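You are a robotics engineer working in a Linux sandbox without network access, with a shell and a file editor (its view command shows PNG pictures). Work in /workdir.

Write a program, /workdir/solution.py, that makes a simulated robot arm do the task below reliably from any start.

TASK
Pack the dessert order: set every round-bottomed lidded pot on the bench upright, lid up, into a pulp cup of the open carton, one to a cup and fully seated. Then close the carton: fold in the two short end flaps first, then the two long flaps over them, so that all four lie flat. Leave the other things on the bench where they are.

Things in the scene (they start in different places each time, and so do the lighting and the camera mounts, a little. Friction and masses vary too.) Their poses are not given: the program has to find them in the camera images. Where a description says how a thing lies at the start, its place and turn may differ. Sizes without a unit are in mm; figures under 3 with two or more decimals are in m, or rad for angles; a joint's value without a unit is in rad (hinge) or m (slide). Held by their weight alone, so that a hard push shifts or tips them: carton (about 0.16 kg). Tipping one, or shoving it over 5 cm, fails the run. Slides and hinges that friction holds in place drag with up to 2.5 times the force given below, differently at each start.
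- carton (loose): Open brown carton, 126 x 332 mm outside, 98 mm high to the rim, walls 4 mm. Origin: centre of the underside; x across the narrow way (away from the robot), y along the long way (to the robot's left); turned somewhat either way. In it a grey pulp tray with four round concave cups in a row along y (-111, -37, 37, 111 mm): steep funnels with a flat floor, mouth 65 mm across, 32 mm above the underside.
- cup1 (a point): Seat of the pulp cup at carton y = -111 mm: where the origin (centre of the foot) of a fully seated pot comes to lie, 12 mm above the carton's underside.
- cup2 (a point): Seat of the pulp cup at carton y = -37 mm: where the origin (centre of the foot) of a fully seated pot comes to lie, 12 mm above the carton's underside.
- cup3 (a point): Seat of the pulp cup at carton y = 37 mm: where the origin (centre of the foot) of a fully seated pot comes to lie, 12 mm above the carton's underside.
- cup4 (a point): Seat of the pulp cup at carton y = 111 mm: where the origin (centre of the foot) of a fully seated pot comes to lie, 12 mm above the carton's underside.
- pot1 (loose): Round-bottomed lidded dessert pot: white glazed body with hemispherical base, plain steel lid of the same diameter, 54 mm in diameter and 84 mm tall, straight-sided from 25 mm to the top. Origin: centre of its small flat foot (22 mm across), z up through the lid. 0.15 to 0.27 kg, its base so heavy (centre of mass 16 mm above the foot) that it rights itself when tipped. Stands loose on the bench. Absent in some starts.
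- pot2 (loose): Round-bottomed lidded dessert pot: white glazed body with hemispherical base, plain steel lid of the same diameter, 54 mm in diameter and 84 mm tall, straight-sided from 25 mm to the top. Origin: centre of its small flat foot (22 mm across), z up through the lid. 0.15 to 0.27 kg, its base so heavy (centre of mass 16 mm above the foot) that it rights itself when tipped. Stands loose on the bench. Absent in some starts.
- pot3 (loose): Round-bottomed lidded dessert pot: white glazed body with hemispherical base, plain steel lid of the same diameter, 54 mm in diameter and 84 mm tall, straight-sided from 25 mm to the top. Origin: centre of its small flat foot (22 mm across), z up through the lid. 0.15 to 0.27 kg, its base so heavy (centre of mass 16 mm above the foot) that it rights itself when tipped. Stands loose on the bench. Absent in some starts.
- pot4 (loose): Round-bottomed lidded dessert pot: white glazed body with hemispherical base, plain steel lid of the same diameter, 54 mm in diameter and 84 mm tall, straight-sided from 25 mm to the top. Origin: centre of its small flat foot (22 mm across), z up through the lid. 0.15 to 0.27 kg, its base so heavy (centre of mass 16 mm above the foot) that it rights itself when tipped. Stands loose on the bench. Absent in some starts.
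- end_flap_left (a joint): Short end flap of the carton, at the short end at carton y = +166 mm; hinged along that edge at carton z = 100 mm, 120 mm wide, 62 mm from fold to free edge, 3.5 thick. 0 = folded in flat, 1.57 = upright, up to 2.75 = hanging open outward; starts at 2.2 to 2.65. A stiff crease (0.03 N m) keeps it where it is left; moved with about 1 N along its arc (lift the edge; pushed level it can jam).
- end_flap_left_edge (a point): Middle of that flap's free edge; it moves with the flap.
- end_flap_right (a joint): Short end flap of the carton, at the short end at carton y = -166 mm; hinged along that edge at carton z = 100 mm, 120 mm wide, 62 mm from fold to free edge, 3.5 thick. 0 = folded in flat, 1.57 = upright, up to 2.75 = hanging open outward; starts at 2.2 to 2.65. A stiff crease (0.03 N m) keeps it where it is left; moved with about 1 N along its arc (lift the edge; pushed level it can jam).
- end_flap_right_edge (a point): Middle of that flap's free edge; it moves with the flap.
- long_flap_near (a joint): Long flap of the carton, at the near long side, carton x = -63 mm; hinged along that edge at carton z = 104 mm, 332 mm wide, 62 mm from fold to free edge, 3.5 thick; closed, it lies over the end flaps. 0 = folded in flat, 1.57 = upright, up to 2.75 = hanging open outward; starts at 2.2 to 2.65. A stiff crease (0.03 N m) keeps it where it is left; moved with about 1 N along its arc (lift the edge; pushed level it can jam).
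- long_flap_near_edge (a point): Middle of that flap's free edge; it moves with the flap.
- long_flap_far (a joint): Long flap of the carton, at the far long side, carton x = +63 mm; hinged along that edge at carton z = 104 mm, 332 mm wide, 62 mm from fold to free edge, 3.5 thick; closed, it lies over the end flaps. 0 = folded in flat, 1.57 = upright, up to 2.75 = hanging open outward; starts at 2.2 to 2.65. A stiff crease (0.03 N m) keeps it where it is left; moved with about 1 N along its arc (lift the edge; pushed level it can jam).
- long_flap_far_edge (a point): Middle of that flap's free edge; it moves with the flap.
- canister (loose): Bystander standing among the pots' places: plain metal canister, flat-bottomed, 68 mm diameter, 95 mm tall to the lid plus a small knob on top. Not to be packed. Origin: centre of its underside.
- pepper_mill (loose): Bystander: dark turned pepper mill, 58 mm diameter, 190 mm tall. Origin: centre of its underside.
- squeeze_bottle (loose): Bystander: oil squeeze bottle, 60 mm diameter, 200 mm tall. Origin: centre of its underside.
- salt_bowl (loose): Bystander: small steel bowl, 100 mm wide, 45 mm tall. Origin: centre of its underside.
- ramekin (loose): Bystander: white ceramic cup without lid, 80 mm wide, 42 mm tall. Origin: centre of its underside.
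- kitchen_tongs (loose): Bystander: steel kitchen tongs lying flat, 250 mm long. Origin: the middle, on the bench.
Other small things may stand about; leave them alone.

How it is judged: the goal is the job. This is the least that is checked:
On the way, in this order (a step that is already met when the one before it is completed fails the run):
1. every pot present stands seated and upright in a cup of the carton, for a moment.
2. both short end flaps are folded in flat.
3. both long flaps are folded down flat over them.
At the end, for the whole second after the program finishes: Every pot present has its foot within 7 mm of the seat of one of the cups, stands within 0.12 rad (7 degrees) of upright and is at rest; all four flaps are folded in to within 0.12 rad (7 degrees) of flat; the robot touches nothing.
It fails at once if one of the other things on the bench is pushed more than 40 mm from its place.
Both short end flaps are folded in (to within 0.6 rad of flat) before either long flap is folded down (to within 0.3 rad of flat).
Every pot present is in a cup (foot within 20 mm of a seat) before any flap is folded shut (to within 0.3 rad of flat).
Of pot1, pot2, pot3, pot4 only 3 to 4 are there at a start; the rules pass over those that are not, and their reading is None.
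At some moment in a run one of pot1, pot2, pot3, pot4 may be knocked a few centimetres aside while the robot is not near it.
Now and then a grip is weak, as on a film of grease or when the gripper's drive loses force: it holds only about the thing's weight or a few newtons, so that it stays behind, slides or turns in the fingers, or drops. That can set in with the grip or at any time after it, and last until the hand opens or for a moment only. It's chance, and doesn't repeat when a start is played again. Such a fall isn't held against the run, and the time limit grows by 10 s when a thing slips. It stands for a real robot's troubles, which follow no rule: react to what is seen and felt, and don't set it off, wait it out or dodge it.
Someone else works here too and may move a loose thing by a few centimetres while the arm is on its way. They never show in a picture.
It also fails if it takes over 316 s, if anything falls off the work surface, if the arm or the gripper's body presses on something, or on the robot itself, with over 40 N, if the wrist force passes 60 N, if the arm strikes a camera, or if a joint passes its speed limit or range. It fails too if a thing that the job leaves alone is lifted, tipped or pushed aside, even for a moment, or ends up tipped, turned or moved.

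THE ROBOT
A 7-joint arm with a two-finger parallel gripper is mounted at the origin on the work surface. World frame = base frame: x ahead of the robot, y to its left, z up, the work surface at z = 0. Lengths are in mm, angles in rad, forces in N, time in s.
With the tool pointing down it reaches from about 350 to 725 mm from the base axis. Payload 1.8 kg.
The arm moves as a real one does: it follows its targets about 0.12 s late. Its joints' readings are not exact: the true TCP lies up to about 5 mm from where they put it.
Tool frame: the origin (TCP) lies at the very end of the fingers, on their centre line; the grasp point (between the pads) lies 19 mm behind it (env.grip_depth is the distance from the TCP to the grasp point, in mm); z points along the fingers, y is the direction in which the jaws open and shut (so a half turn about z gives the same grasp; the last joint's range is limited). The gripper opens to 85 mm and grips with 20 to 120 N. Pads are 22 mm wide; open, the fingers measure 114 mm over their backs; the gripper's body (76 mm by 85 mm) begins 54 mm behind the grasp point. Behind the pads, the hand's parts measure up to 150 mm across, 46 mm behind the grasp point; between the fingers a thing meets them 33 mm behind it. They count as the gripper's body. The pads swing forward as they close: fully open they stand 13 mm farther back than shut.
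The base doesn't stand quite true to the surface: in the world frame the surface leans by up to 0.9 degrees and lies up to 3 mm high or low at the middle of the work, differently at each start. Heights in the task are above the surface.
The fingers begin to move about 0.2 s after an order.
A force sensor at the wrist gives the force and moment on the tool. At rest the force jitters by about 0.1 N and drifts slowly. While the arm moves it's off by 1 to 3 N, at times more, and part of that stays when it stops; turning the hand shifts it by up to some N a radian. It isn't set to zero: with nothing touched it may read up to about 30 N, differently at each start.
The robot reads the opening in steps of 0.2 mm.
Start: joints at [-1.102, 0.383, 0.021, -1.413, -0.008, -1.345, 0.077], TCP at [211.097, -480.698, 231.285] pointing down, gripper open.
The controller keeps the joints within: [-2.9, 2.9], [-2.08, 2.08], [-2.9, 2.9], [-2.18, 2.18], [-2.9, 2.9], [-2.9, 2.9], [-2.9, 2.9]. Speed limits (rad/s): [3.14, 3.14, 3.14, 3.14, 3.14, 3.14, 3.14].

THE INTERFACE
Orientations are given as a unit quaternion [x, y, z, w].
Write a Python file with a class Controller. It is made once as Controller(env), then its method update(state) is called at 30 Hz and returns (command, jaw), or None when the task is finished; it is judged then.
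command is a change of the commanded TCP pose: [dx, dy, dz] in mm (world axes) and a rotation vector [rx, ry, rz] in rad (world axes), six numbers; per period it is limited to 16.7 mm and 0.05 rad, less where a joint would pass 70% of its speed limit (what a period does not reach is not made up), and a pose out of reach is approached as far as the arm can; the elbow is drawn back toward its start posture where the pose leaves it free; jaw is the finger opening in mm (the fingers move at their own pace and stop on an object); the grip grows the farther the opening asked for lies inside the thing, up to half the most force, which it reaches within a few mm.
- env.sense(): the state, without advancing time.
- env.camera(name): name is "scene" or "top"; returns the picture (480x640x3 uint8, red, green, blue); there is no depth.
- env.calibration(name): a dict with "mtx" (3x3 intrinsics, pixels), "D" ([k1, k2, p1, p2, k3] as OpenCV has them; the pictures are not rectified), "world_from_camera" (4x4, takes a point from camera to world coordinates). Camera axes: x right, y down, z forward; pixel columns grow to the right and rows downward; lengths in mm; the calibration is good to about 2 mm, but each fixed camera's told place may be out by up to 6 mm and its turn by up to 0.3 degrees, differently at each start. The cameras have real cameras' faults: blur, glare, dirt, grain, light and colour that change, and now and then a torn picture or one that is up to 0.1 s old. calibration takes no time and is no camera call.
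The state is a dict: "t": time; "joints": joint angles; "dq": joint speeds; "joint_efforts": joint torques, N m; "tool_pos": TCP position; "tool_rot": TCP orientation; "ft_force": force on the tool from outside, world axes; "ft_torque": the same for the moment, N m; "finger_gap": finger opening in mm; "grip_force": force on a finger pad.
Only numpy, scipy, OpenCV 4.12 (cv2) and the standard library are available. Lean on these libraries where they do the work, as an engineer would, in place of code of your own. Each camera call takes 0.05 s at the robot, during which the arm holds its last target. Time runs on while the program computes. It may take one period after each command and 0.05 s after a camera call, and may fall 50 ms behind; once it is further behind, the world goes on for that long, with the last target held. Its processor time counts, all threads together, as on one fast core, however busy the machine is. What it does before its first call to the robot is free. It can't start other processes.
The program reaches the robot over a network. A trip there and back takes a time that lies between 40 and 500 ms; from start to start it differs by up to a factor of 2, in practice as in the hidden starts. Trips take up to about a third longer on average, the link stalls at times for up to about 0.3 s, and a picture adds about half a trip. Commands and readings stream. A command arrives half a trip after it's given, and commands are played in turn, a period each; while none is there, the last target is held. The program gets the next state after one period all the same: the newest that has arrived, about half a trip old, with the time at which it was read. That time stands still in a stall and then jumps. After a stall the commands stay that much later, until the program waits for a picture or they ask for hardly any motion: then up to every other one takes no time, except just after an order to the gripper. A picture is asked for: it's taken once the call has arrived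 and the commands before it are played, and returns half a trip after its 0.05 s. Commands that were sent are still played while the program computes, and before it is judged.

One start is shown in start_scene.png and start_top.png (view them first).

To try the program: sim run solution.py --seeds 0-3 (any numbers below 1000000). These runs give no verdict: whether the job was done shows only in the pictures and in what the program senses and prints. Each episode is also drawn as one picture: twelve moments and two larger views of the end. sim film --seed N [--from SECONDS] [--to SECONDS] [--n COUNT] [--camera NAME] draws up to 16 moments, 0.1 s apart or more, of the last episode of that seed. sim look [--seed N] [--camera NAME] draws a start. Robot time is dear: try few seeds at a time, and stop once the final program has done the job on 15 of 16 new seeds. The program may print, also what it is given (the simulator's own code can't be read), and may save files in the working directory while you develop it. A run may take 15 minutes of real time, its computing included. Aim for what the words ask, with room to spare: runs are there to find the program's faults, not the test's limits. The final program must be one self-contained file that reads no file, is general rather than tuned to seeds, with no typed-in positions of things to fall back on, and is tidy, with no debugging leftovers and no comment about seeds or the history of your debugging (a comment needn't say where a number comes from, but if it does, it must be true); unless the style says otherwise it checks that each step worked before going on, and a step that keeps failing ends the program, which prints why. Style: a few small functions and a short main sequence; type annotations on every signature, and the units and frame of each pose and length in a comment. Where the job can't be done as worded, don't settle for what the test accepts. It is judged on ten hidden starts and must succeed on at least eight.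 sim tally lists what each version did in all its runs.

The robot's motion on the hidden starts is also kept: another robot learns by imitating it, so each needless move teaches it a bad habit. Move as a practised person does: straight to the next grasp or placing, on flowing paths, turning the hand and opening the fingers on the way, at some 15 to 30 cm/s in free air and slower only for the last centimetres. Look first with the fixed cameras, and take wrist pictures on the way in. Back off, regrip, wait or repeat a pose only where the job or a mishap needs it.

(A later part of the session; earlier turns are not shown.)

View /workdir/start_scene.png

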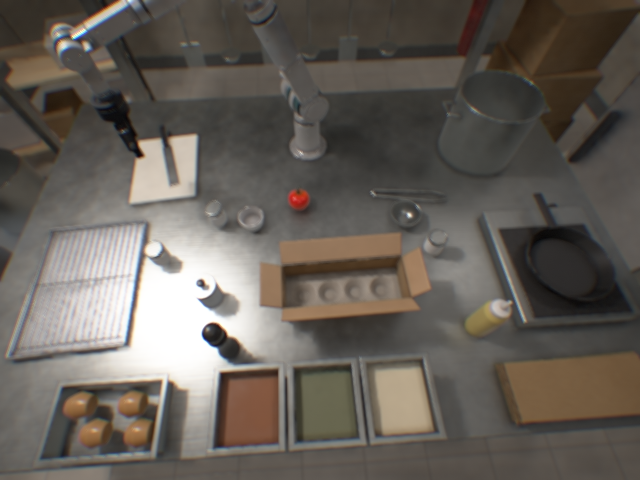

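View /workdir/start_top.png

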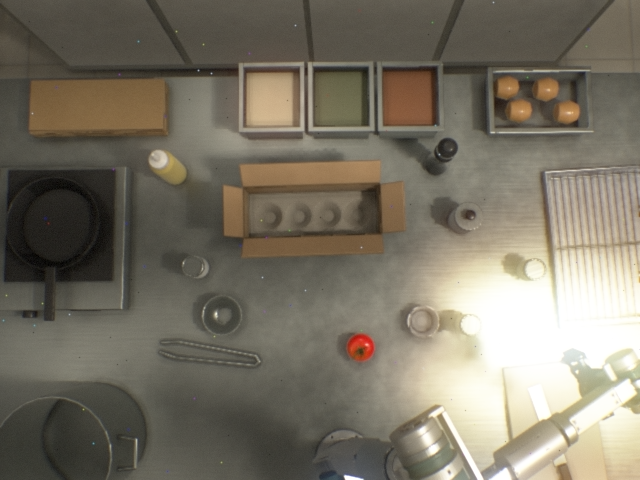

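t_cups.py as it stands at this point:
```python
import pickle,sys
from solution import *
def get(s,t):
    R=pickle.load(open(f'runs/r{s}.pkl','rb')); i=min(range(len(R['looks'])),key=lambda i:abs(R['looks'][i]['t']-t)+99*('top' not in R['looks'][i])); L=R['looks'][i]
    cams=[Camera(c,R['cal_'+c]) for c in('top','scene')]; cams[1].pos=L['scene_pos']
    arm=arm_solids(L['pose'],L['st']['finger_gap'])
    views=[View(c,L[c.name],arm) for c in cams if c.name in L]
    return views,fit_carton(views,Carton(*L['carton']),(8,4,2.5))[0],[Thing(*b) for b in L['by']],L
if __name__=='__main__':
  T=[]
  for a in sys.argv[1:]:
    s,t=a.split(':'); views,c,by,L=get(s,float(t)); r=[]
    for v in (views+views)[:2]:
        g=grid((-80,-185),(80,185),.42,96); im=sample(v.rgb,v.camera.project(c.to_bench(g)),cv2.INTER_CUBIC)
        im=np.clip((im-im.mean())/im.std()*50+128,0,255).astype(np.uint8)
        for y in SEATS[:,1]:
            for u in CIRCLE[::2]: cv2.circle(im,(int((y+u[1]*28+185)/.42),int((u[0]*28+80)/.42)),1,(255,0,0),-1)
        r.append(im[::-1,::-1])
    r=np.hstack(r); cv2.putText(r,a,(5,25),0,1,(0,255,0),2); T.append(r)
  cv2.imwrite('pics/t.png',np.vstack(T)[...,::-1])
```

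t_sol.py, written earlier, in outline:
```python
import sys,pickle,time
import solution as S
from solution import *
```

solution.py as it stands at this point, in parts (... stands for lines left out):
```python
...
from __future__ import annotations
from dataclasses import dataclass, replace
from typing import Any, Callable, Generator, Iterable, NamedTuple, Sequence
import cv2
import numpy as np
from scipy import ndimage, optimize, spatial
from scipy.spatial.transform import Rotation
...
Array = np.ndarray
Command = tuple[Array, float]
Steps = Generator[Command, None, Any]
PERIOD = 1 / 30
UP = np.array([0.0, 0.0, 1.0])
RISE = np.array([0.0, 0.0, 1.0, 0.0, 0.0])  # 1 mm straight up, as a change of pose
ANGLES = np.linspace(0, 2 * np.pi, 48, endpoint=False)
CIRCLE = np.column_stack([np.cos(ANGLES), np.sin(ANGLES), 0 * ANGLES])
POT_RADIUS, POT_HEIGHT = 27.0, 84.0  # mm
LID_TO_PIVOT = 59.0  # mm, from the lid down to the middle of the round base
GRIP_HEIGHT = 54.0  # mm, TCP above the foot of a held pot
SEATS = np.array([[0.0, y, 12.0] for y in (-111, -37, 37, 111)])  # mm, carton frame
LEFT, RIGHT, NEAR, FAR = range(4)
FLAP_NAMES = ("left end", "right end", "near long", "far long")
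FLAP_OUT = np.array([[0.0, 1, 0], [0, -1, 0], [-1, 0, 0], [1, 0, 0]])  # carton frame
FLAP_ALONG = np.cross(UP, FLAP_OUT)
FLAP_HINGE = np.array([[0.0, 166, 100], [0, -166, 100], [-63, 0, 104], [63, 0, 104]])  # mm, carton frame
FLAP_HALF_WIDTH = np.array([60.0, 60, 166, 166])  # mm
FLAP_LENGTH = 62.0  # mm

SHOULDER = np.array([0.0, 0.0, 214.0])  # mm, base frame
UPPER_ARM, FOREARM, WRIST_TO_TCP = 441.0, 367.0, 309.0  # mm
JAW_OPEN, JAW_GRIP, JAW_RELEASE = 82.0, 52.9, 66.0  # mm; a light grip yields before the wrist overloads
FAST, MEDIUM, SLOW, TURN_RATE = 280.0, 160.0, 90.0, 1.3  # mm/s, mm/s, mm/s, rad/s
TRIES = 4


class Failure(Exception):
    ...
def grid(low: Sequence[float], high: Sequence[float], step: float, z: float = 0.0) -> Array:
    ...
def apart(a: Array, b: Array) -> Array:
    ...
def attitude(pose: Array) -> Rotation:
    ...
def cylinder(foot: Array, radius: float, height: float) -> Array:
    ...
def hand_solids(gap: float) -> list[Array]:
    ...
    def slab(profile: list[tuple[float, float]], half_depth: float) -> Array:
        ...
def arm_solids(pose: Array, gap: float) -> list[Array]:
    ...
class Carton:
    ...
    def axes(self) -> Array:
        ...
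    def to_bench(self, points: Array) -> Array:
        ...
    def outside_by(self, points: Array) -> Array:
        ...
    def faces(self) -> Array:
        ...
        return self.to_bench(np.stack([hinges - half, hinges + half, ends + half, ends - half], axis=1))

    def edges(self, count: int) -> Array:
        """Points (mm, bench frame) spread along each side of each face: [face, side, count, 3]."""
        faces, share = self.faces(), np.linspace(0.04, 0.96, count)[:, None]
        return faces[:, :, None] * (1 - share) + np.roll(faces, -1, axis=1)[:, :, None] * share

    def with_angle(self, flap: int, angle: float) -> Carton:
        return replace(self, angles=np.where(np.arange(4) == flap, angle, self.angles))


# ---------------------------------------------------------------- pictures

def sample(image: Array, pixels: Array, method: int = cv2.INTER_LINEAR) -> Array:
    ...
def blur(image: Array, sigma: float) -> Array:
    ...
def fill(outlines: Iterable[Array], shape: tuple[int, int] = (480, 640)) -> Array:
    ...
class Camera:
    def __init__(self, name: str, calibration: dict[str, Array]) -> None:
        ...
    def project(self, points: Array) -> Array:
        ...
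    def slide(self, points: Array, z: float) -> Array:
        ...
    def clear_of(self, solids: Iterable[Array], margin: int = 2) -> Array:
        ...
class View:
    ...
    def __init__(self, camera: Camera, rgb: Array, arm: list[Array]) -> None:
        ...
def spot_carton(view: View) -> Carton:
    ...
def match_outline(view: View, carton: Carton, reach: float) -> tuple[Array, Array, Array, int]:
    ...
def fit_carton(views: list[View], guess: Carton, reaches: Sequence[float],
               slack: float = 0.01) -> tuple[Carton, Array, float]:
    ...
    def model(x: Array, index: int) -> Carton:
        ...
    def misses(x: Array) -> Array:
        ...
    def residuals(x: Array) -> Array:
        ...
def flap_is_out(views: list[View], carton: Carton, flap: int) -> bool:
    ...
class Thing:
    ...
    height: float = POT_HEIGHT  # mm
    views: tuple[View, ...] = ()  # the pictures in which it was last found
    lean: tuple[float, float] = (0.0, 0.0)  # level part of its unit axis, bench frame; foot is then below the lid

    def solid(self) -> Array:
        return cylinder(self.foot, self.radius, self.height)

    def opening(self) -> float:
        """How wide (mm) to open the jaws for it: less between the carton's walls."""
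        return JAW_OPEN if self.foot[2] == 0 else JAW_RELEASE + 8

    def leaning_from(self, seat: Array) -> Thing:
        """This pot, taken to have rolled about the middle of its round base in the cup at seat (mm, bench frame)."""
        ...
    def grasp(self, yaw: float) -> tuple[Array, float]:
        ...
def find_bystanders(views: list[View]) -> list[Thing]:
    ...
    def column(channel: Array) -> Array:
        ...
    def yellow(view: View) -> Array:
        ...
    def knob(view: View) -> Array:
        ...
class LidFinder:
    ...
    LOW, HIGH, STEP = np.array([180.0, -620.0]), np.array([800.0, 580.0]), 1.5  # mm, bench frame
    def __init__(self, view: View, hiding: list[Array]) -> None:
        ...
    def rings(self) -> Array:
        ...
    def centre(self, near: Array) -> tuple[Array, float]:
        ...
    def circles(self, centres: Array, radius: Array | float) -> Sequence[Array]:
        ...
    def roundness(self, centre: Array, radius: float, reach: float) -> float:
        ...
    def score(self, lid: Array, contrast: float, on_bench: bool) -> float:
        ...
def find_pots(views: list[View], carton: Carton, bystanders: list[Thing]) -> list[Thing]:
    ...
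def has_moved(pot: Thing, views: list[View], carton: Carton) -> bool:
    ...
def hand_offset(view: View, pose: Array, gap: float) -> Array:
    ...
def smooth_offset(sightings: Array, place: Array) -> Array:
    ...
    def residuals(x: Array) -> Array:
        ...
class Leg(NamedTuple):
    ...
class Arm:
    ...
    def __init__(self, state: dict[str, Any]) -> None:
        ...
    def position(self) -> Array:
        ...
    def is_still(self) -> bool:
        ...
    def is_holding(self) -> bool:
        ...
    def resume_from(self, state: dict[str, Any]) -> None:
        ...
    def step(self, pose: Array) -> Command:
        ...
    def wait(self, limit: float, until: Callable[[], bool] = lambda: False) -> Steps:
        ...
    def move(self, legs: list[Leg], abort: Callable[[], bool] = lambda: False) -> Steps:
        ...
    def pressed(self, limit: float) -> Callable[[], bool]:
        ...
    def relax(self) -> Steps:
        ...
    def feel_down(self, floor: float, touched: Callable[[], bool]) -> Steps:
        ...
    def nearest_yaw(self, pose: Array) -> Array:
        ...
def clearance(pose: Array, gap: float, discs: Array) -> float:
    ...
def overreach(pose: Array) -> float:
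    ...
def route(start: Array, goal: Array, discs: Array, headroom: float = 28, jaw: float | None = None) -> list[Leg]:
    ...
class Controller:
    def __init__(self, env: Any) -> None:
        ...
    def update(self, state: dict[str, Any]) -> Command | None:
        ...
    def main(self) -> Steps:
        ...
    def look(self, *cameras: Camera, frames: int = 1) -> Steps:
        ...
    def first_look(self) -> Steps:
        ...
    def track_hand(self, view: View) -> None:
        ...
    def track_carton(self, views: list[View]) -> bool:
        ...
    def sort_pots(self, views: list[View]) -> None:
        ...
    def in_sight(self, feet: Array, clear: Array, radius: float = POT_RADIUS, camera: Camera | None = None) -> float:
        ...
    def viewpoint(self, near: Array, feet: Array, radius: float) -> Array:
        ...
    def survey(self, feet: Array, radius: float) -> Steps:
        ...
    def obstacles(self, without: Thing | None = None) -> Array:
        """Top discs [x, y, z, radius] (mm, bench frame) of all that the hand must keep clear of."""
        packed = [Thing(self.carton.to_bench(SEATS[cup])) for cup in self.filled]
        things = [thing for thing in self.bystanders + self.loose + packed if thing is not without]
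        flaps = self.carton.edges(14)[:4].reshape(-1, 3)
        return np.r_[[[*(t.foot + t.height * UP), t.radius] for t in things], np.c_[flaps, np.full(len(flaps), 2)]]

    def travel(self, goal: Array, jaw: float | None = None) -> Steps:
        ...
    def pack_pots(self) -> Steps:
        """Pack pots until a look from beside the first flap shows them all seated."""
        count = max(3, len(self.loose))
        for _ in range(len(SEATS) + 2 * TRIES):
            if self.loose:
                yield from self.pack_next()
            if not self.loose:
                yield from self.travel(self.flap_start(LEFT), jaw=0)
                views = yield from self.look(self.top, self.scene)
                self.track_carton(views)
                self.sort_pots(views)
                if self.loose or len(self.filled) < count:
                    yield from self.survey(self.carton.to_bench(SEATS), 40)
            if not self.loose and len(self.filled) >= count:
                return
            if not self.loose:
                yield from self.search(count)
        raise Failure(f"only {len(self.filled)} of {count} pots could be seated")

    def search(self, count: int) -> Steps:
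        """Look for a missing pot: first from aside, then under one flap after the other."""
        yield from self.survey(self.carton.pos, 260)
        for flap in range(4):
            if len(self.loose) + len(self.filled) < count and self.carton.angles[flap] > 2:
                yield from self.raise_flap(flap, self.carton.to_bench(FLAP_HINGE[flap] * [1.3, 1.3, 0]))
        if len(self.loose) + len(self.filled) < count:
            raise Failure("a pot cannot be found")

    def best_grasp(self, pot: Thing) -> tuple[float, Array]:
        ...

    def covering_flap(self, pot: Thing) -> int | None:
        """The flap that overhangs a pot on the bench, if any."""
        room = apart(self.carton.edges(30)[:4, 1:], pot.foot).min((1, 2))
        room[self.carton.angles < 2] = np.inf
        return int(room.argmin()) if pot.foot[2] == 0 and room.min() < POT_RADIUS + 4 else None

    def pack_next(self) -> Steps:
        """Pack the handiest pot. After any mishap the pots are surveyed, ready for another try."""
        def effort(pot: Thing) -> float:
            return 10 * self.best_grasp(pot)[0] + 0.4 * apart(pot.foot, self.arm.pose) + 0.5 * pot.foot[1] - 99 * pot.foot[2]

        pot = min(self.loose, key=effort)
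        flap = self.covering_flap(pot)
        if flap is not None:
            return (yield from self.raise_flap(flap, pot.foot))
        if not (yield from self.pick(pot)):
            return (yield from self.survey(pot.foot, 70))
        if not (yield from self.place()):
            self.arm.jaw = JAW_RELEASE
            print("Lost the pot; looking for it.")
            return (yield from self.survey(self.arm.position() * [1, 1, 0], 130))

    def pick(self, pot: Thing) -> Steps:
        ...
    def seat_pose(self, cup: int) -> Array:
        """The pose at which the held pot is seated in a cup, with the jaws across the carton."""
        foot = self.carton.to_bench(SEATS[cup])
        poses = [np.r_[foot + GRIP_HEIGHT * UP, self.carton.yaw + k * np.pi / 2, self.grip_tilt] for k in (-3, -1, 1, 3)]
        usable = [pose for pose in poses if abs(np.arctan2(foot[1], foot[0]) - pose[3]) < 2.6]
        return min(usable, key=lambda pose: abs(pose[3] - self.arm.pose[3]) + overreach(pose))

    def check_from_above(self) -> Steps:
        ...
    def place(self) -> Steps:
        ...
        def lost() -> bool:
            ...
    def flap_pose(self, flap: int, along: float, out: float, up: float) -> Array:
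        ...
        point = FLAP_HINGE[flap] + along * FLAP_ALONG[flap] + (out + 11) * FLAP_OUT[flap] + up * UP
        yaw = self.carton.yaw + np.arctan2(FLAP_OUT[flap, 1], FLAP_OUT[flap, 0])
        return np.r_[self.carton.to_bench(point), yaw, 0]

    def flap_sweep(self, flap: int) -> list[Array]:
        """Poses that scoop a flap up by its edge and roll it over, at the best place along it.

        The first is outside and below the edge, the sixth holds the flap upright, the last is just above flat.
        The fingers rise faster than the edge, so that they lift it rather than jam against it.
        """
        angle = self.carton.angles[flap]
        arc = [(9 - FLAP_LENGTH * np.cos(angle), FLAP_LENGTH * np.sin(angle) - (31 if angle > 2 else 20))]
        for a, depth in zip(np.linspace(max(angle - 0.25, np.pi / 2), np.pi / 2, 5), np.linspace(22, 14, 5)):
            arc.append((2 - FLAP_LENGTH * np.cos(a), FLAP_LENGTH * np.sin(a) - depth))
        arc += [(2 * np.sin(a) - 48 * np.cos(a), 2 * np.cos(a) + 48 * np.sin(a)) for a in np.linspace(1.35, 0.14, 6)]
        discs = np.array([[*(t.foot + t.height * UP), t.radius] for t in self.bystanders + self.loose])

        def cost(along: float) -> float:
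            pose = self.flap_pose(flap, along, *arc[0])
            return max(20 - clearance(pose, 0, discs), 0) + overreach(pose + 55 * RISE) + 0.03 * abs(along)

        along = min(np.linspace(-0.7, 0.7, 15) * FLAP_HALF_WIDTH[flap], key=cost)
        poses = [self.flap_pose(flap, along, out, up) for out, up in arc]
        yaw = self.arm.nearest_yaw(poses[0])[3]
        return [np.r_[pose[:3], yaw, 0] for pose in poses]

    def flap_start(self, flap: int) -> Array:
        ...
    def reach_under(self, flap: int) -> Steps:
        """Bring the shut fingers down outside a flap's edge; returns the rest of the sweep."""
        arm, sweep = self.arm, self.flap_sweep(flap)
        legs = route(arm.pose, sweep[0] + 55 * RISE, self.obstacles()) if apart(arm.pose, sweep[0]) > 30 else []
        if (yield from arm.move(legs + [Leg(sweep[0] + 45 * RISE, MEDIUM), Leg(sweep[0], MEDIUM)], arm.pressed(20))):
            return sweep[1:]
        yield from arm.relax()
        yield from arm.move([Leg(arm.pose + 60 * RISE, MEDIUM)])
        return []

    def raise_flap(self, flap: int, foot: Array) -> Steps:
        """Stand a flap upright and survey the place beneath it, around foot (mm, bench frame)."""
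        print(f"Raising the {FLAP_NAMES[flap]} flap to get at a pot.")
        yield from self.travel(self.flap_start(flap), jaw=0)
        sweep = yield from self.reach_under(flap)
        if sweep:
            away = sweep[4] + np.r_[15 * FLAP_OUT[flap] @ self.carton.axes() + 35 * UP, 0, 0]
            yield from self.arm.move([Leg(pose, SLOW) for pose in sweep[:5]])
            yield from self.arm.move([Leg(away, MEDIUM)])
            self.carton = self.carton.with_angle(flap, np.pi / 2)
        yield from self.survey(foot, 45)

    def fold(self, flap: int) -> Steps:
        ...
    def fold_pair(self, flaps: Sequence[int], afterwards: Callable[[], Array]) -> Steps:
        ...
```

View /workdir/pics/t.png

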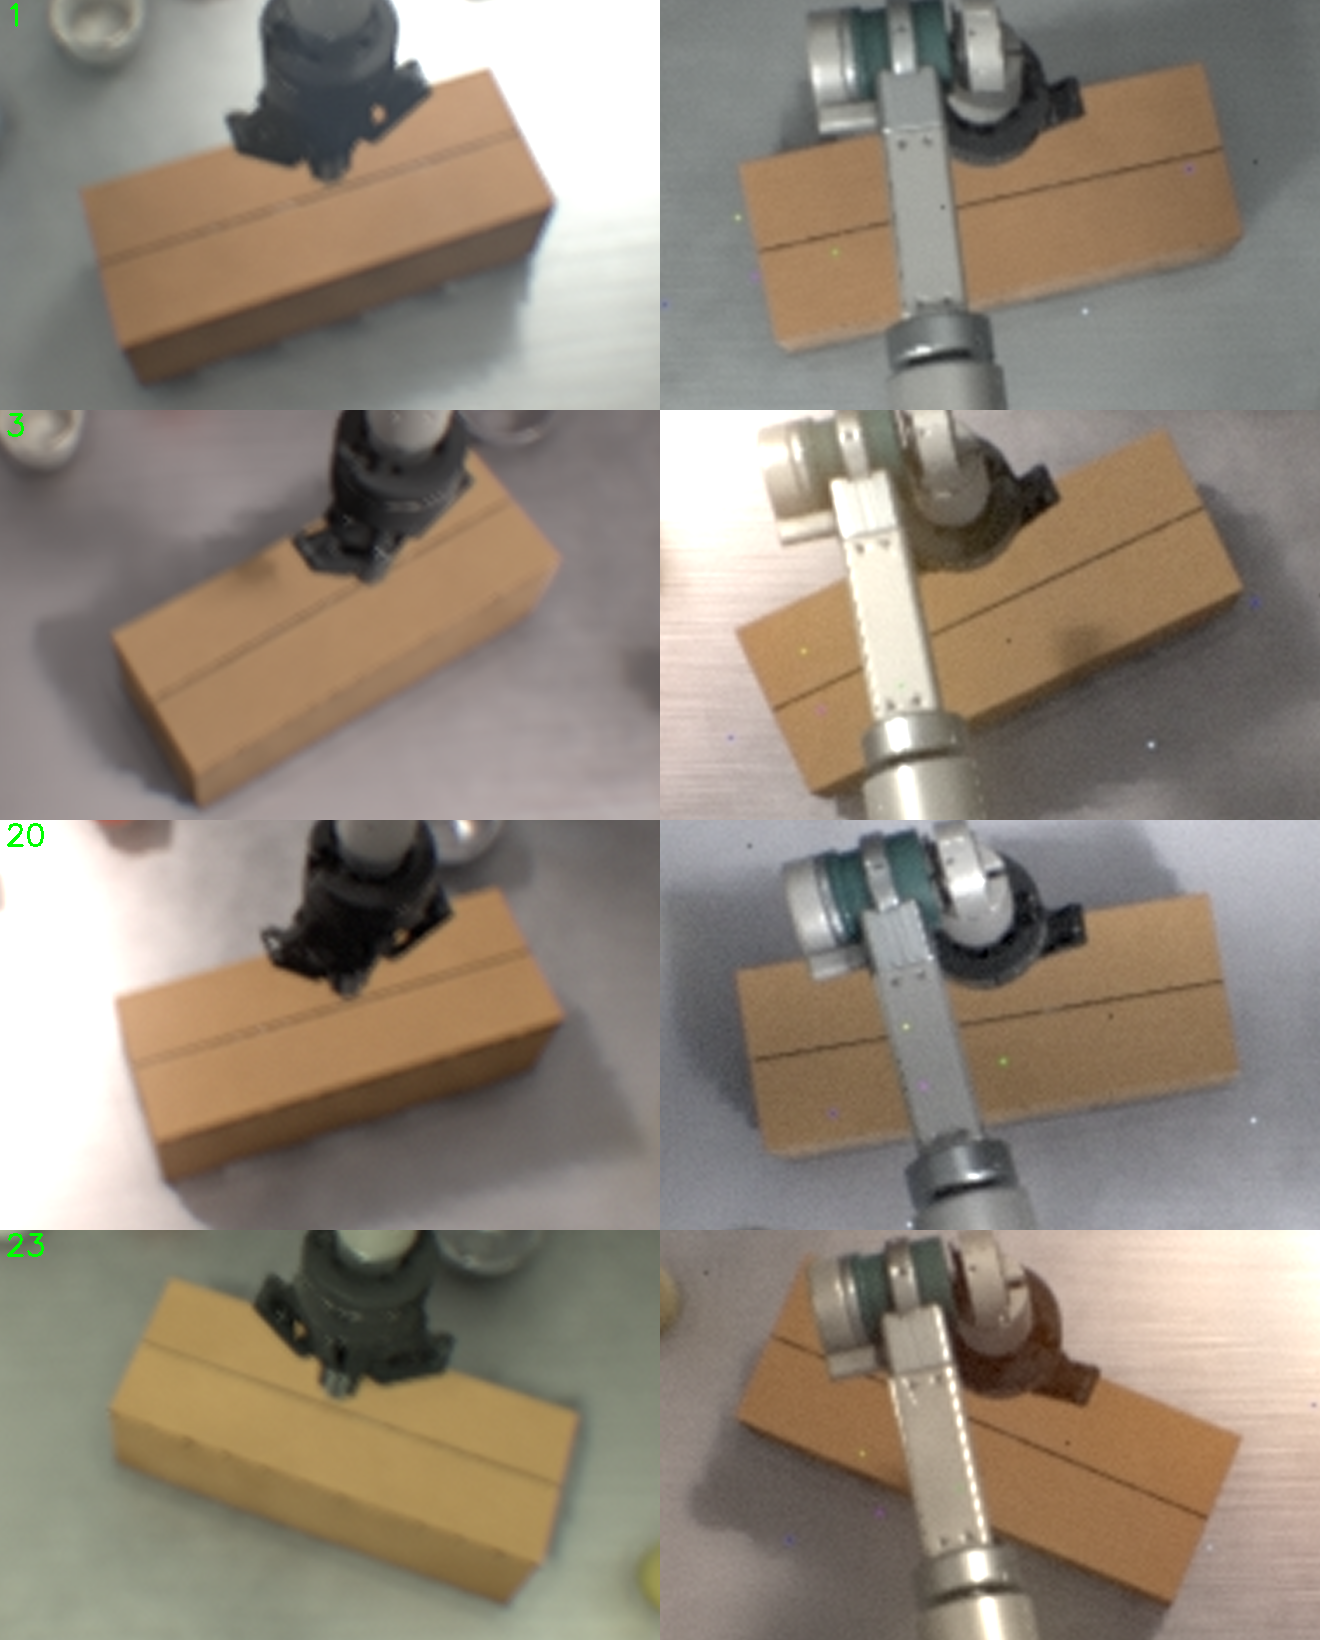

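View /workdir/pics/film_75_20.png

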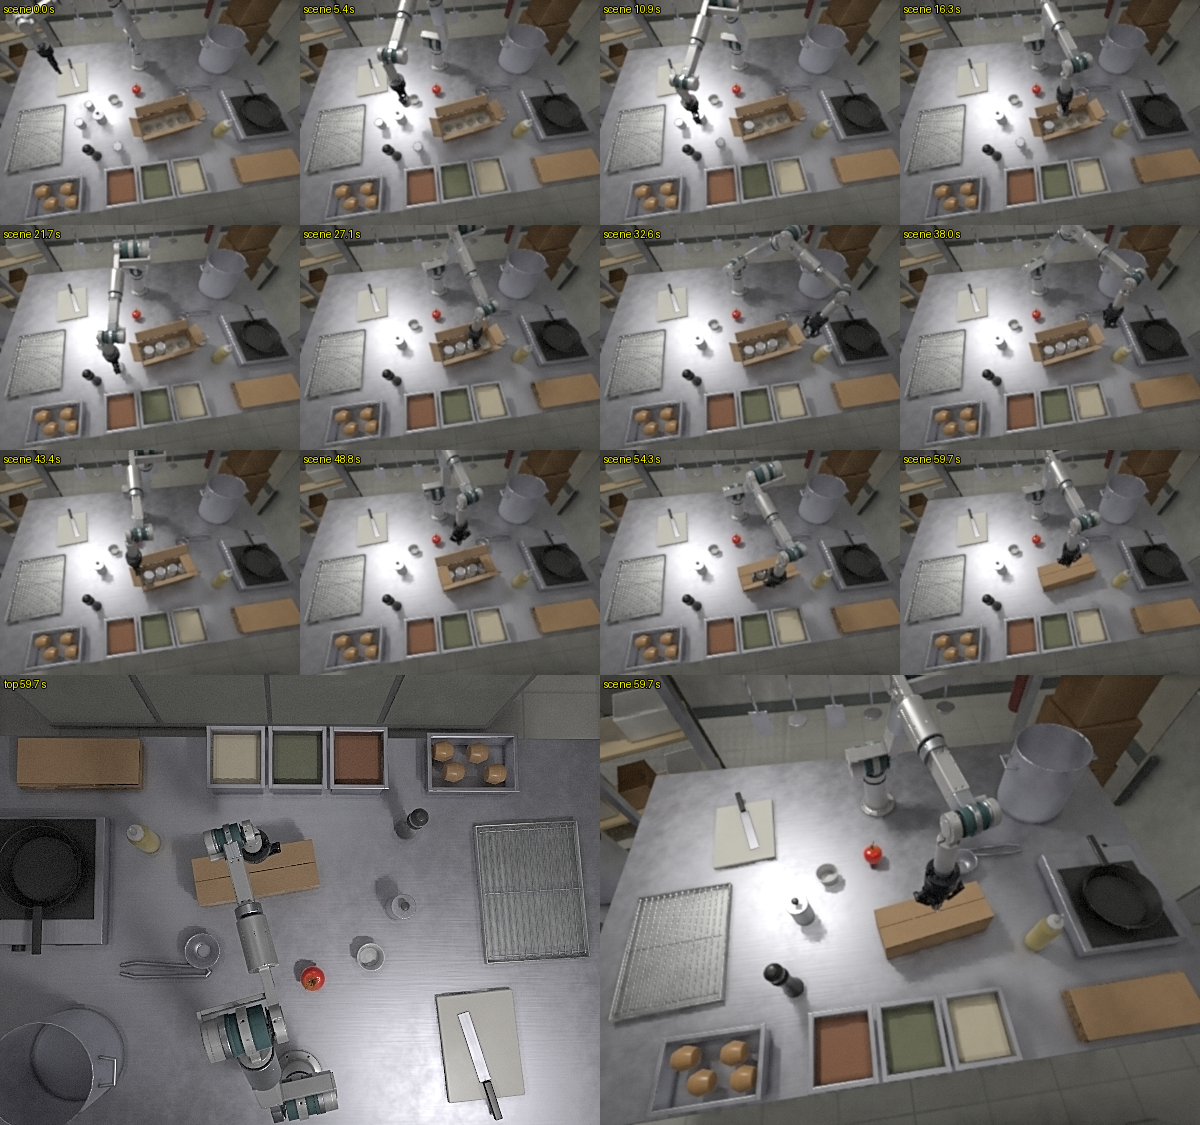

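```bash
cd /workdir && OMP_NUM_THREADS=1 python3 t_cups.py 1:34.8 1:45.3 3:28.4 3:39.4 23:34.5 23:46.2; python3 -c "
import cv2; a=cv2.imread('pics/t.png'); cv2.imwrite('pics/t.png',cv2.resize(a,None,fx=.75,fy=.75))"; sim film --seed 1 --from 44.4 --to 45.5 --n 12 --camera top
```

View /workdir/pics/t.png

```text
picture: /workdir/pics/part_2_1.png
```

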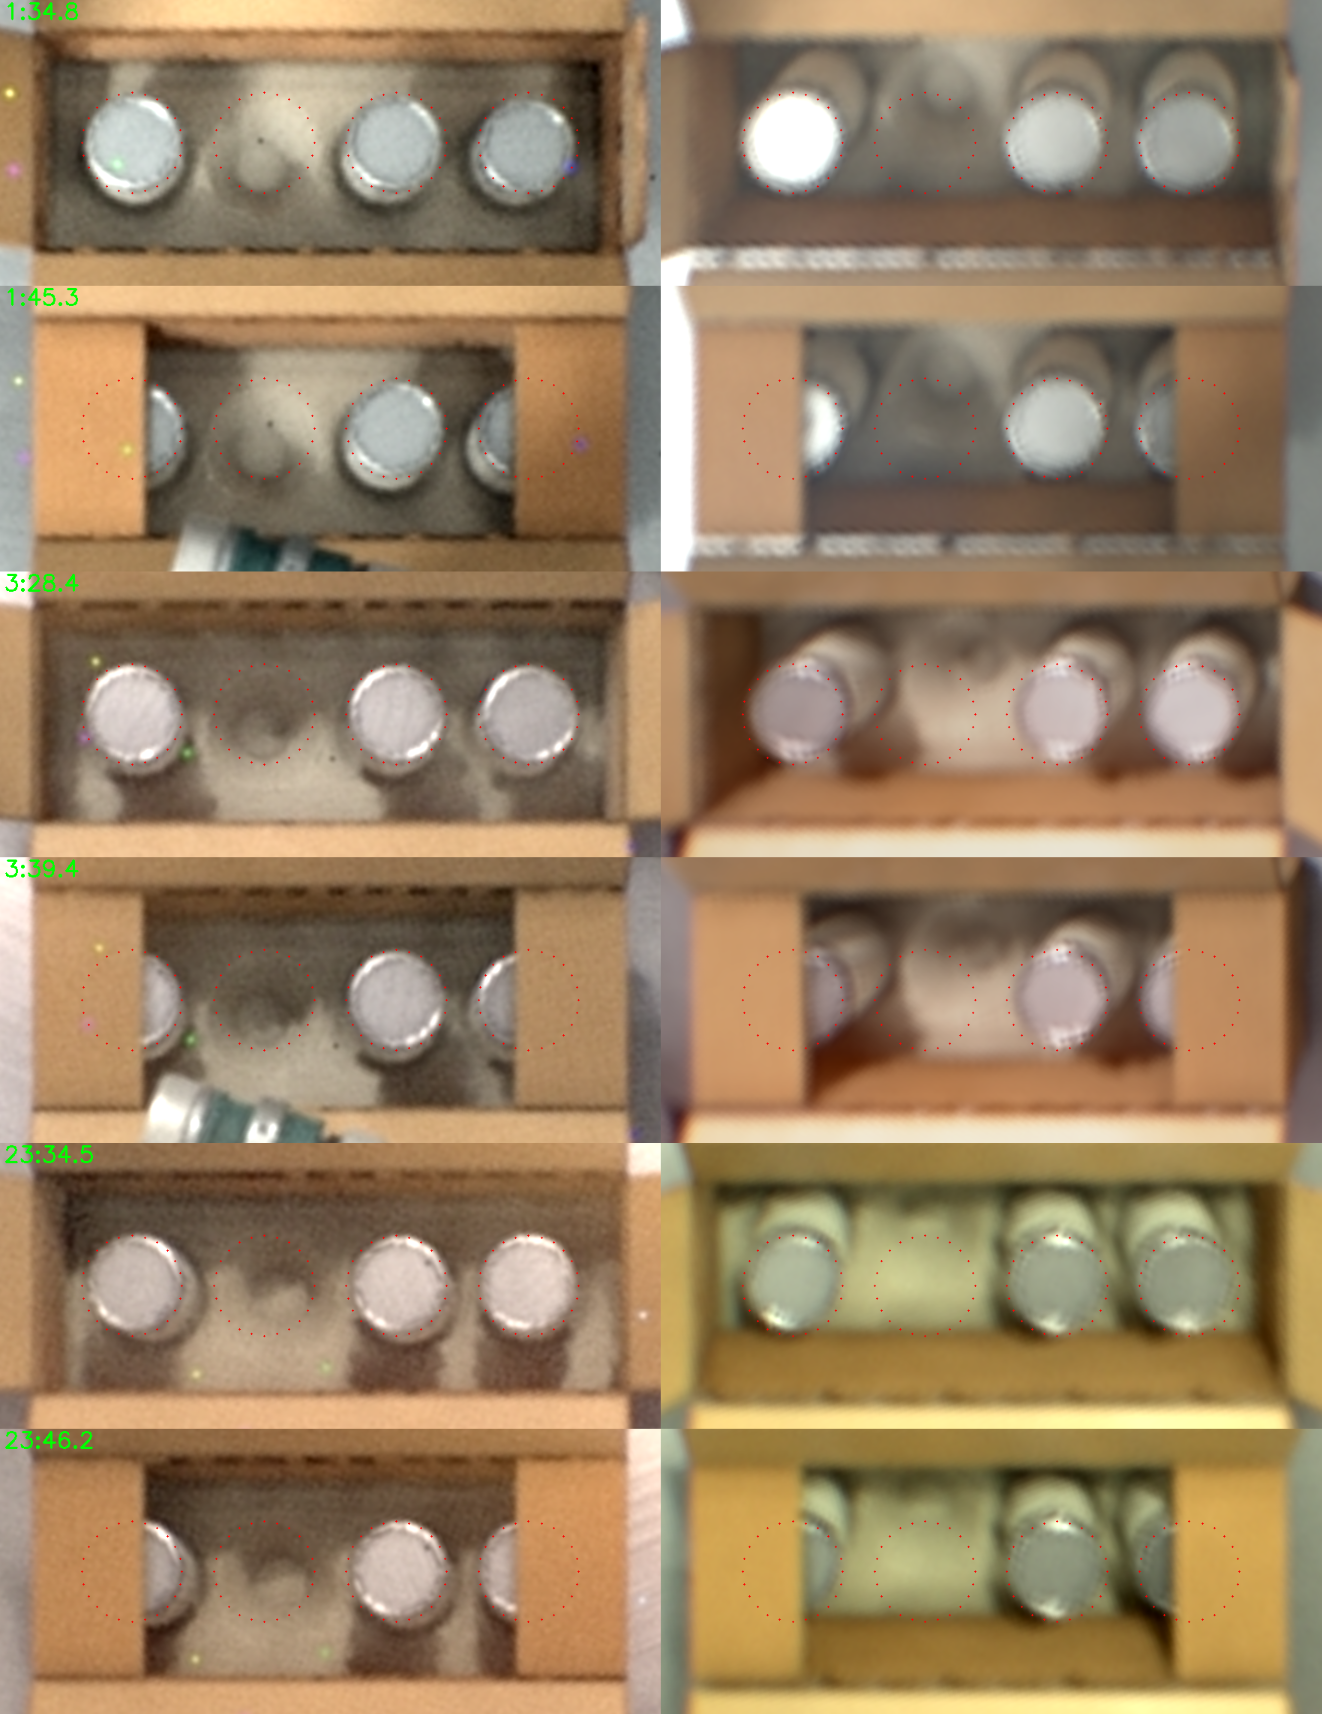

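```bash
cd /workdir && cat > t_cov.py <<'F'
from t_sol import *
class E:
    def __init__(s,d): s.d=d
    def sense(s): return dict(tool_pos=np.array([550,0,200.]),tool_rot=Rotation.from_euler('xyz',[np.pi,0,1.57]).as_quat())
    def calibration(s,c): return s.d['cal_'+c]
for s in range(60):
    d,views,c,share,by,pots,T=start(s)
    C=Controller(E(d)); C.carton=c; C.bystanders=by; C.loose=pots
    o=[]
    for p in pots:
        f=C.covering_flap(p); cost,g=C.best_grasp(p); loc=(p.foot-c.pos)@c.axes().T
        if f is not None or cost>8 or g[4]: o.append((f,round(float(cost),1),float(g[4]),loc[:2].round().tolist()))
    C.loose=[]
    discs=np.array([[*(t.foot + t.height * UP), t.radius] for t in by])
    print(s,len(pots),o,'flaproom',[int(min(clearance(C.flap_sweep(f)[0],0,discs),99)) for f in range(4)],[int(overreach(C.flap_start(f))) for f in range(4)])
F
sed -i 's/arc = \[(9 - FLAP/arc = [(13 - FLAP/' solution.py; OMP_NUM_THREADS=1 python3 t_cov.py
```

```text
0 4 [] flaproom [43, 76, 99, 99] [0, 0, 0, 0]
1 3 [(1, 20.0, 0.0, [-34.0, -238.0])] flaproom [99, 30, 99, 99] [0, 0, 0, 0]
2 4 [] flaproom [93, 99, 99, 99] [0, 0, 0, 0]
3 3 [] flaproom [99, 98, 99, 99] [0, 0, 0, 0]
4 4 [] flaproom [28, 99, 99, 99] [0, 0, 0, 0]
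5 4 [] flaproom [21, 99, 99, 99] [0, 0, 0, 0]
6 4 [] flaproom [67, 99, 99, 99] [0, 0, 0, 0]
7 4 [(2, 20.0, 0.0, [-139.0, 143.0])] flaproom [90, 99, 99, 97] [0, 0, 0, 0]
8 4 [(None, 8.3, 0.3, [-17.0, 241.0])] flaproom [99, 99, 99, 47] [0, 0, 0, 0]
9 4 [(None, 20.0, 0.0, [145.0, -160.0])] flaproom [99, 74, 99, 99] [0, 0, 0, 0]
10 3 [] flaproom [99, 46, 99, 99] [0, 0, 0, 0]
11 4 [(None, 8.3, 0.0, [-164.0, 112.0])] flaproom [43, 99, 99, 99] [0, 0, 0, 0]
12 4 [(None, 7.5, 0.3, [-73.0, 256.0])] flaproom [87, 74, 99, 99] [0, 0, 0, 0]
13 3 [] flaproom [99, 99, 99, 99] [0, 0, 0, 0]
14 3 [] flaproom [99, 99, 99, 76] [0, 0, 0, 0]
15 3 [] flaproom [44, 99, 99, 99] [0, 0, 0, 0]
16 3 [] flaproom [39, 99, 99, 99] [0, 0, 0, 0]
17 3 [] flaproom [41, 41, 99, 99] [0, 0, 0, 0]
18 4 [(None, 7.5, 0.3, [-98.0, 235.0])] flaproom [76, 99, 99, 99] [0, 0, 0, 0]
19 4 [(None, 10.3, 0.3, [-145.0, 115.0])] flaproom [45, 99, 99, 99] [0, 0, 0, 0]
20 4 [(None, 8.6, 0.3, [12.0, 243.0])] flaproom [47, 99, 99, 99] [0, 0, 0, 0]
21 4 [] flaproom [51, 99, 99, 99] [0, 0, 0, 0]
22 4 [] flaproom [22, 99, 99, 99] [0, 0, 0, 0]
23 3 [] flaproom [-14, 99, 99, 99] [0, 0, 0, 0]
24 3 [] flaproom [46, 99, 99, 99] [0, 0, 0, 0]
25 3 [] flaproom [26, 99, 99, 99] [0, 0, 0, 0]
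26 4 [] flaproom [99, 93, 99, 99] [0, 0, 0, 0]
27 4 [] flaproom [85, 89, 99, 99] [0, 0, 0, 0]
28 4 [] flaproom [21, 99, 99, 99] [0, 0, 0, 0]
29 4 [] flaproom [22, 99, 99, 99] [0, 0, 0, 0]
30 4 [] flaproom [94, 92, 99, 99] [0, 0, 0, 0]
31 3 [] flaproom [99, 99, 99, 99] [0, 0, 0, 0]
32 3 [] flaproom [53, 85, 99, 99] [0, 0, 0, 0]
33 3 [] flaproom [99, 99, 99, 99] [0, 0, 0, 0]
34 4 [] flaproom [38, 30, 99, 99] [0, 0, 0, 0]
35 3 [] flaproom [99, 99, 99, 99] [0, 0, 0, 0]
36 3 [(1, 15.7, -0.3, [1.0, -234.0])] flaproom [99, 95, 99, 99] [0, 0, 0, 0]
37 3 [(None, 7.5, -0.3, [-62.0, -261.0])] flaproom [99, 59, 99, 99] [0, 0, 0, 0]
38 4 [] flaproom [22, 99, 99, 99] [0, 0, 0, 0]
39 3 [] flaproom [90, 58, 99, 99] [0, 0, 0, 0]
40 4 [(None, 7.5, -0.3, [42.0, -248.0])] flaproom [62, 99, 99, 99] [0, 0, 0, 0]
41 3 [] flaproom [99, 99, 85, 99] [0, 0, 0, 0]
42 4 [] flaproom [99, 99, 99, 99] [0, 0, 0, 0]
43 4 [] flaproom [99, 46, 99, 99] [0, 0, 0, 0]
44 3 [] flaproom [73, 60, 99, 99] [0, 0, 0, 1]
45 3 [(None, 7.8, -0.3, [-62.0, -388.0])] flaproom [78, 99, 99, 99] [0, 0, 0, 0]
46 3 [] flaproom [46, 40, 99, 99] [0, 0, 0, 0]
47 4 [] flaproom [26, 99, 99, 99] [0, 0, 0, 0]
48 3 [] flaproom [66, 99, 99, 99] [0, 0, 0, 0]
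49 4 [] flaproom [39, 99, 99, 99] [0, 0, 0, 0]
50 4 [] flaproom [22, 99, 99, 99] [0, 0, 0, 0]
51 3 [(None, 7.5, -0.3, [-28.0, -240.0])] flaproom [91, 99, 99, 99] [0, 0, 0, 0]
52 3 [] flaproom [29, 40, 99, 99] [0, 0, 0, 0]
53 4 [(None, 11.0, -0.3, [71.0, 243.0])] flaproom [99, 99, 99, 54] [0, 0, 0, 0]
54 3 [] flaproom [20, 99, 99, 99] [0, 0, 0, 0]
55 4 [] flaproom [99, 99, 99, 99] [0, 0, 0, 0]
56 4 [] flaproom [94, 99, 99, 99] [0, 0, 0, 0]
57 4 [] flaproom [20, 99, 99, 99] [0, 0, 0, 0]
58 3 [] flaproom [21, 91, 99, 99] [0, 0, 0, 0]
59 4 [] flaproom [44, 99, 99, 99] [0, 0, 0, 0]
```

```bash
cd /workdir && cat > ed.py <<'F'
s=open('solution.py').read()
def rep(a,b):
    global s
    assert s.count(a)==1,(s.count(a),a)
    s=s.replace(a,b)
rep('''    def with_angle(''','''    def discs(self) -> Array:
        """The flaps' edges as small discs [x, y, z, radius] (mm, bench frame), one row of them per flap."""
        return np.insert(self.edges(14)[:4].reshape(4, -1, 3), 3, 2.0, axis=2)

    def with_angle(''')
rep('''FLAP_LENGTH = 62.0  # mm
''','''FLAP_LENGTH = 62.0  # mm
FLAP_STANDING = np.array([1.57, 1.57, 1.85, 1.85])  # rad, clear of a pot outside and of the hand inside
''')
rep('''    def opening(self)''','''    def disc(self) -> Array:
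        """Its top as [x, y, z, radius] (mm, bench frame)."""
        return np.r_[self.foot + self.height * UP, self.radius]

    def opening(self)''')
rep('''        things = [thing for thing in self.bystanders + self.loose + packed if thing is not without]
        flaps = self.carton.edges(14)[:4].reshape(-1, 3)
        return np.r_[[[*(t.foot + t.height * UP), t.radius] for t in things], np.c_[flaps, np.full(len(flaps), 2)]]
''','''        things = [thing.disc() for thing in self.bystanders + self.loose + packed if thing is not without]
        return np.r_[things, self.carton.discs().reshape(-1, 4)]
''')
rep("np.array([[*(t.foot + t.height * UP), t.radius] for t in self.bystanders + self.loose])","np.array([thing.disc() for thing in self.bystanders + self.loose])")
a=s.index('        """The flap that overhangs'); b=s.index("    def pack_next")
s=s[:a]+'''        """The flap that hangs over a pot on the bench, or in the way of the hand there, if any."""
        grasp = self.best_grasp(pot)[1]
        room = np.array([min(apart(discs, pot.foot).min() - POT_RADIUS, clearance(grasp, JAW_OPEN, discs))
                         for discs in self.carton.discs()])
        room[self.carton.angles < 2.05] = np.inf
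        return int(room.argmin()) if pot.foot[2] == 0 and room.min() < 4 else None

'''+s[b:]
rep("self.carton.angles[flap] > 2:","self.carton.angles[flap] > 2.05:")
rep("abs(pose[3] - self.arm.pose[3]) + overreach(pose))","""abs(pose[3] - self.arm.pose[3]) + overreach(pose)
                   + 5 * (clearance(pose, JAW_RELEASE, end_flaps) < 3))""")
rep("        usable = [pose for pose in poses if abs(np.arctan2(foot[1], foot[0]) - pose[3]) < 2.6]\n","        usable = [pose for pose in poses if abs(np.arctan2(foot[1], foot[0]) - pose[3]) < 2.6]\n        end_flaps = self.carton.discs()[:2].reshape(-1, 4)\n")
rep("the sixth holds the flap upright","the sixth holds the flap standing")
rep("        angle = self.carton.angles[flap]\n","        angle, standing = self.carton.angles[flap], FLAP_STANDING[flap]\n")
rep("np.linspace(max(angle - 0.25, np.pi / 2), np.pi / 2, 5)","np.linspace(max(angle - 0.25, standing), standing, 5)")
rep("np.linspace(1.35, 0.14, 6)]","np.linspace(standing - 0.25, 0.14, 7)]")
rep("self.carton.with_angle(flap, np.pi / 2)","self.carton.with_angle(flap, FLAP_STANDING[flap])")
rep('"""Stand a flap upright and survey','"""Stand a flap up and survey')
rep("arm.pressed(20)","arm.pressed(12)")
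rep("range(len(SEATS) + 2 * TRIES)","range(len(SEATS) + 3 * TRIES)")
open('solution.py','w').write(s)
F
python3 ed.py; sim tally | tail -5; OMP_NUM_THREADS=1 python3 t_cov.py | grep -v '\[\] fl'; sim film --seed 23 --from 35 --to 37 --n 4 --camera scene
```

```text
version 7, dev.py: 1 runs, on seeds 5; peak wrist force 21 N, highest fall 0 mm, largest shift of a thing to be left alone 0 mm
version 8, dev.py: 1 runs, on seeds 8; peak wrist force 14 N, highest fall 1 mm, largest shift of a thing to be left alone 0 mm
version 9, dev.py: 1 runs, on seeds 8; peak wrist force 14 N, highest fall 1 mm, largest shift of a thing to be left alone 0 mm
version 10, dev.py: 4 runs, on seeds 1,3,20,23; peak wrist force 14 N, highest fall 0 mm, largest shift of a thing to be left alone 0 mm
The program as it stands hasn't run.
1 3 [(1, 20.0, 0.0, [-34.0, -238.0])] flaproom [99, 30, 99, 99] [0, 0, 0, 0]
7 4 [(2, 20.0, 0.0, [-139.0, 143.0])] flaproom [90, 99, 99, 97] [0, 0, 0, 0]
8 4 [(None, 8.3, 0.3, [-17.0, 241.0])] flaproom [99, 99, 99, 47] [0, 0, 0, 0]
9 4 [(3, 20.0, 0.0, [145.0, -160.0])] flaproom [99, 74, 99, 99] [0, 0, 0, 0]
11 4 [(None, 8.3, 0.0, [-164.0, 112.0])] flaproom [43, 99, 99, 99] [0, 0, 0, 0]
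12 4 [(None, 7.5, 0.3, [-73.0, 256.0])] flaproom [87, 74, 99, 99] [0, 0, 0, 0]
18 4 [(None, 7.5, 0.3, [-98.0, 235.0])] flaproom [76, 99, 99, 99] [0, 0, 0, 0]
19 4 [(None, 10.3, 0.3, [-145.0, 115.0])] flaproom [45, 99, 99, 99] [0, 0, 0, 0]
20 4 [(None, 8.6, 0.3, [12.0, 243.0])] flaproom [47, 99, 99, 99] [0, 0, 0, 0]
36 3 [(1, 15.7, -0.3, [1.0, -234.0])] flaproom [99, 95, 99, 99] [0, 0, 0, 0]
37 3 [(None, 7.5, -0.3, [-62.0, -261.0])] flaproom [99, 59, 99, 99] [0, 0, 0, 0]
40 4 [(None, 7.5, -0.3, [42.0, -248.0])] flaproom [62, 99, 99, 99] [0, 0, 0, 0]
45 3 [(None, 7.8, -0.3, [-62.0, -388.0])] flaproom [78, 99, 99, 99] [0, 0, 0, 0]
51 3 [(None, 7.5, -0.3, [-28.0, -240.0])] flaproom [91, 99, 99, 99] [0, 0, 0, 0]
53 4 [(None, 11.0, -0.3, [71.0, 243.0])] flaproom [99, 99, 99, 54] [0, 0, 0, 0]
picture: /workdir/pics/part_3_23.png
```

View /workdir/pics/part_3_23.png

```bash
cd /workdir && OMP_NUM_THREADS=1 python3 - <<'F'
from t_sol import *
T=[]
for s in range(60):
    d,views,c,share,by,pots,_=start(s)
    loc=[(b.foot-c.pos)@c.axes().T for b in by]
    r=[(l[:2].round().tolist()) for l in loc if abs(l[1])<330 and abs(l[0])<110 or abs(l[0])<220 and abs(l[1])<170]
    if r: print(s,r,[i for i,l in enumerate(loc) if l[:2].round().tolist() in r],c.angles.round(2).tolist())
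    if s in (23,5,22,54):
        b=by[0]; cam=views[1].camera; u=np.cross(UP,cam.pos-b.foot); u/=np.linalg.norm(u)
        g=b.foot+np.arange(220,-20,-.4)[:,None,None]*UP+np.arange(-60,60,.4)[None,:,None]*u
        im=sample(views[1].rgb,cam.project(g),cv2.INTER_CUBIC); im=np.clip(im*120/np.median(im),0,255).astype(np.uint8)
        for z in range(0,201,20): cv2.line(im,(0,int((220-z)/.4)),(20,int((220-z)/.4)),(255,0,0)); cv2.putText(im,str(z),(22,int((220-z)/.4)+4),0,.4,(255,0,0))
        T.append(im)
cv2.imwrite('pics/t.png',np.hstack(T)[...,::-1])
F
```

View /workdir/pics/t.png

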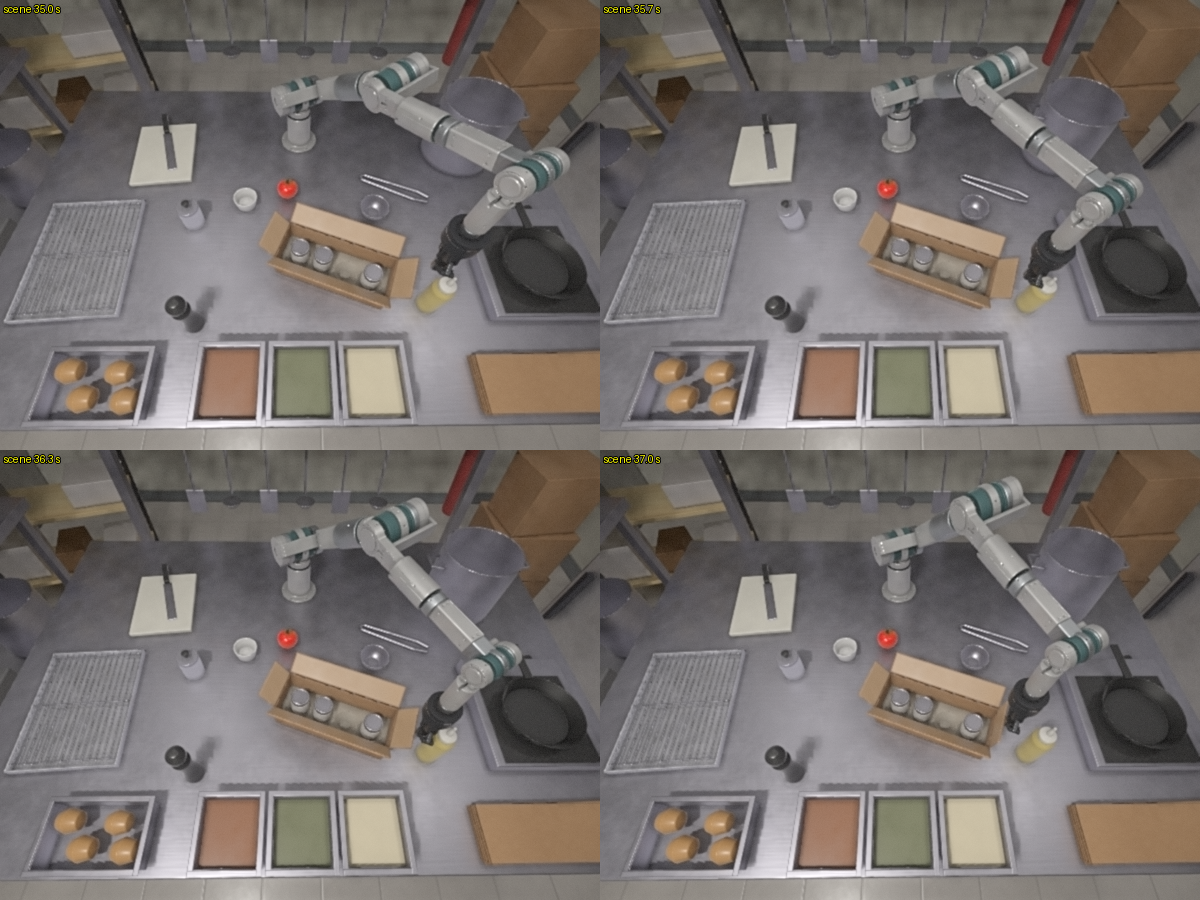

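```text
1 [[89.0, -319.0]] [1] [2.28, 2.58, 2.55, 2.59]
22 [[82.0, 295.0]] [0] [2.49, 2.52, 2.64, 2.62]
23 [[-2.0, 272.0]] [0] [2.36, 2.41, 2.68, 2.36]
28 [[93.0, 277.0]] [0] [2.55, 2.68, 2.53, 2.5]
29 [[69.0, 283.0]] [0] [2.33, 2.3, 2.26, 2.41]
34 [[97.0, -317.0]] [2] [2.45, 2.65, 2.4, 2.52]
38 [[92.0, 269.0]] [0] [2.25, 2.29, 2.27, 2.33]
41 [[-218.0, -166.0]] [2] [2.43, 2.59, 2.56, 2.26]
46 [[86.0, -273.0]] [2] [2.33, 2.45, 2.32, 2.25]
47 [[78.0, 312.0]] [0] [2.25, 2.66, 2.45, 2.56]
50 [[90.0, 300.0]] [0] [2.4, 2.63, 2.33, 2.4]
52 [[99.0, -322.0]] [2] [2.39, 2.45, 2.46, 2.35]
54 [[110.0, 274.0]] [0] [2.44, 2.36, 2.65, 2.65]
57 [[78.0, 290.0]] [0] [2.33, 2.51, 2.55, 2.59]
58 [[71.0, 294.0]] [0] [2.29, 2.65, 2.66, 2.58]
```

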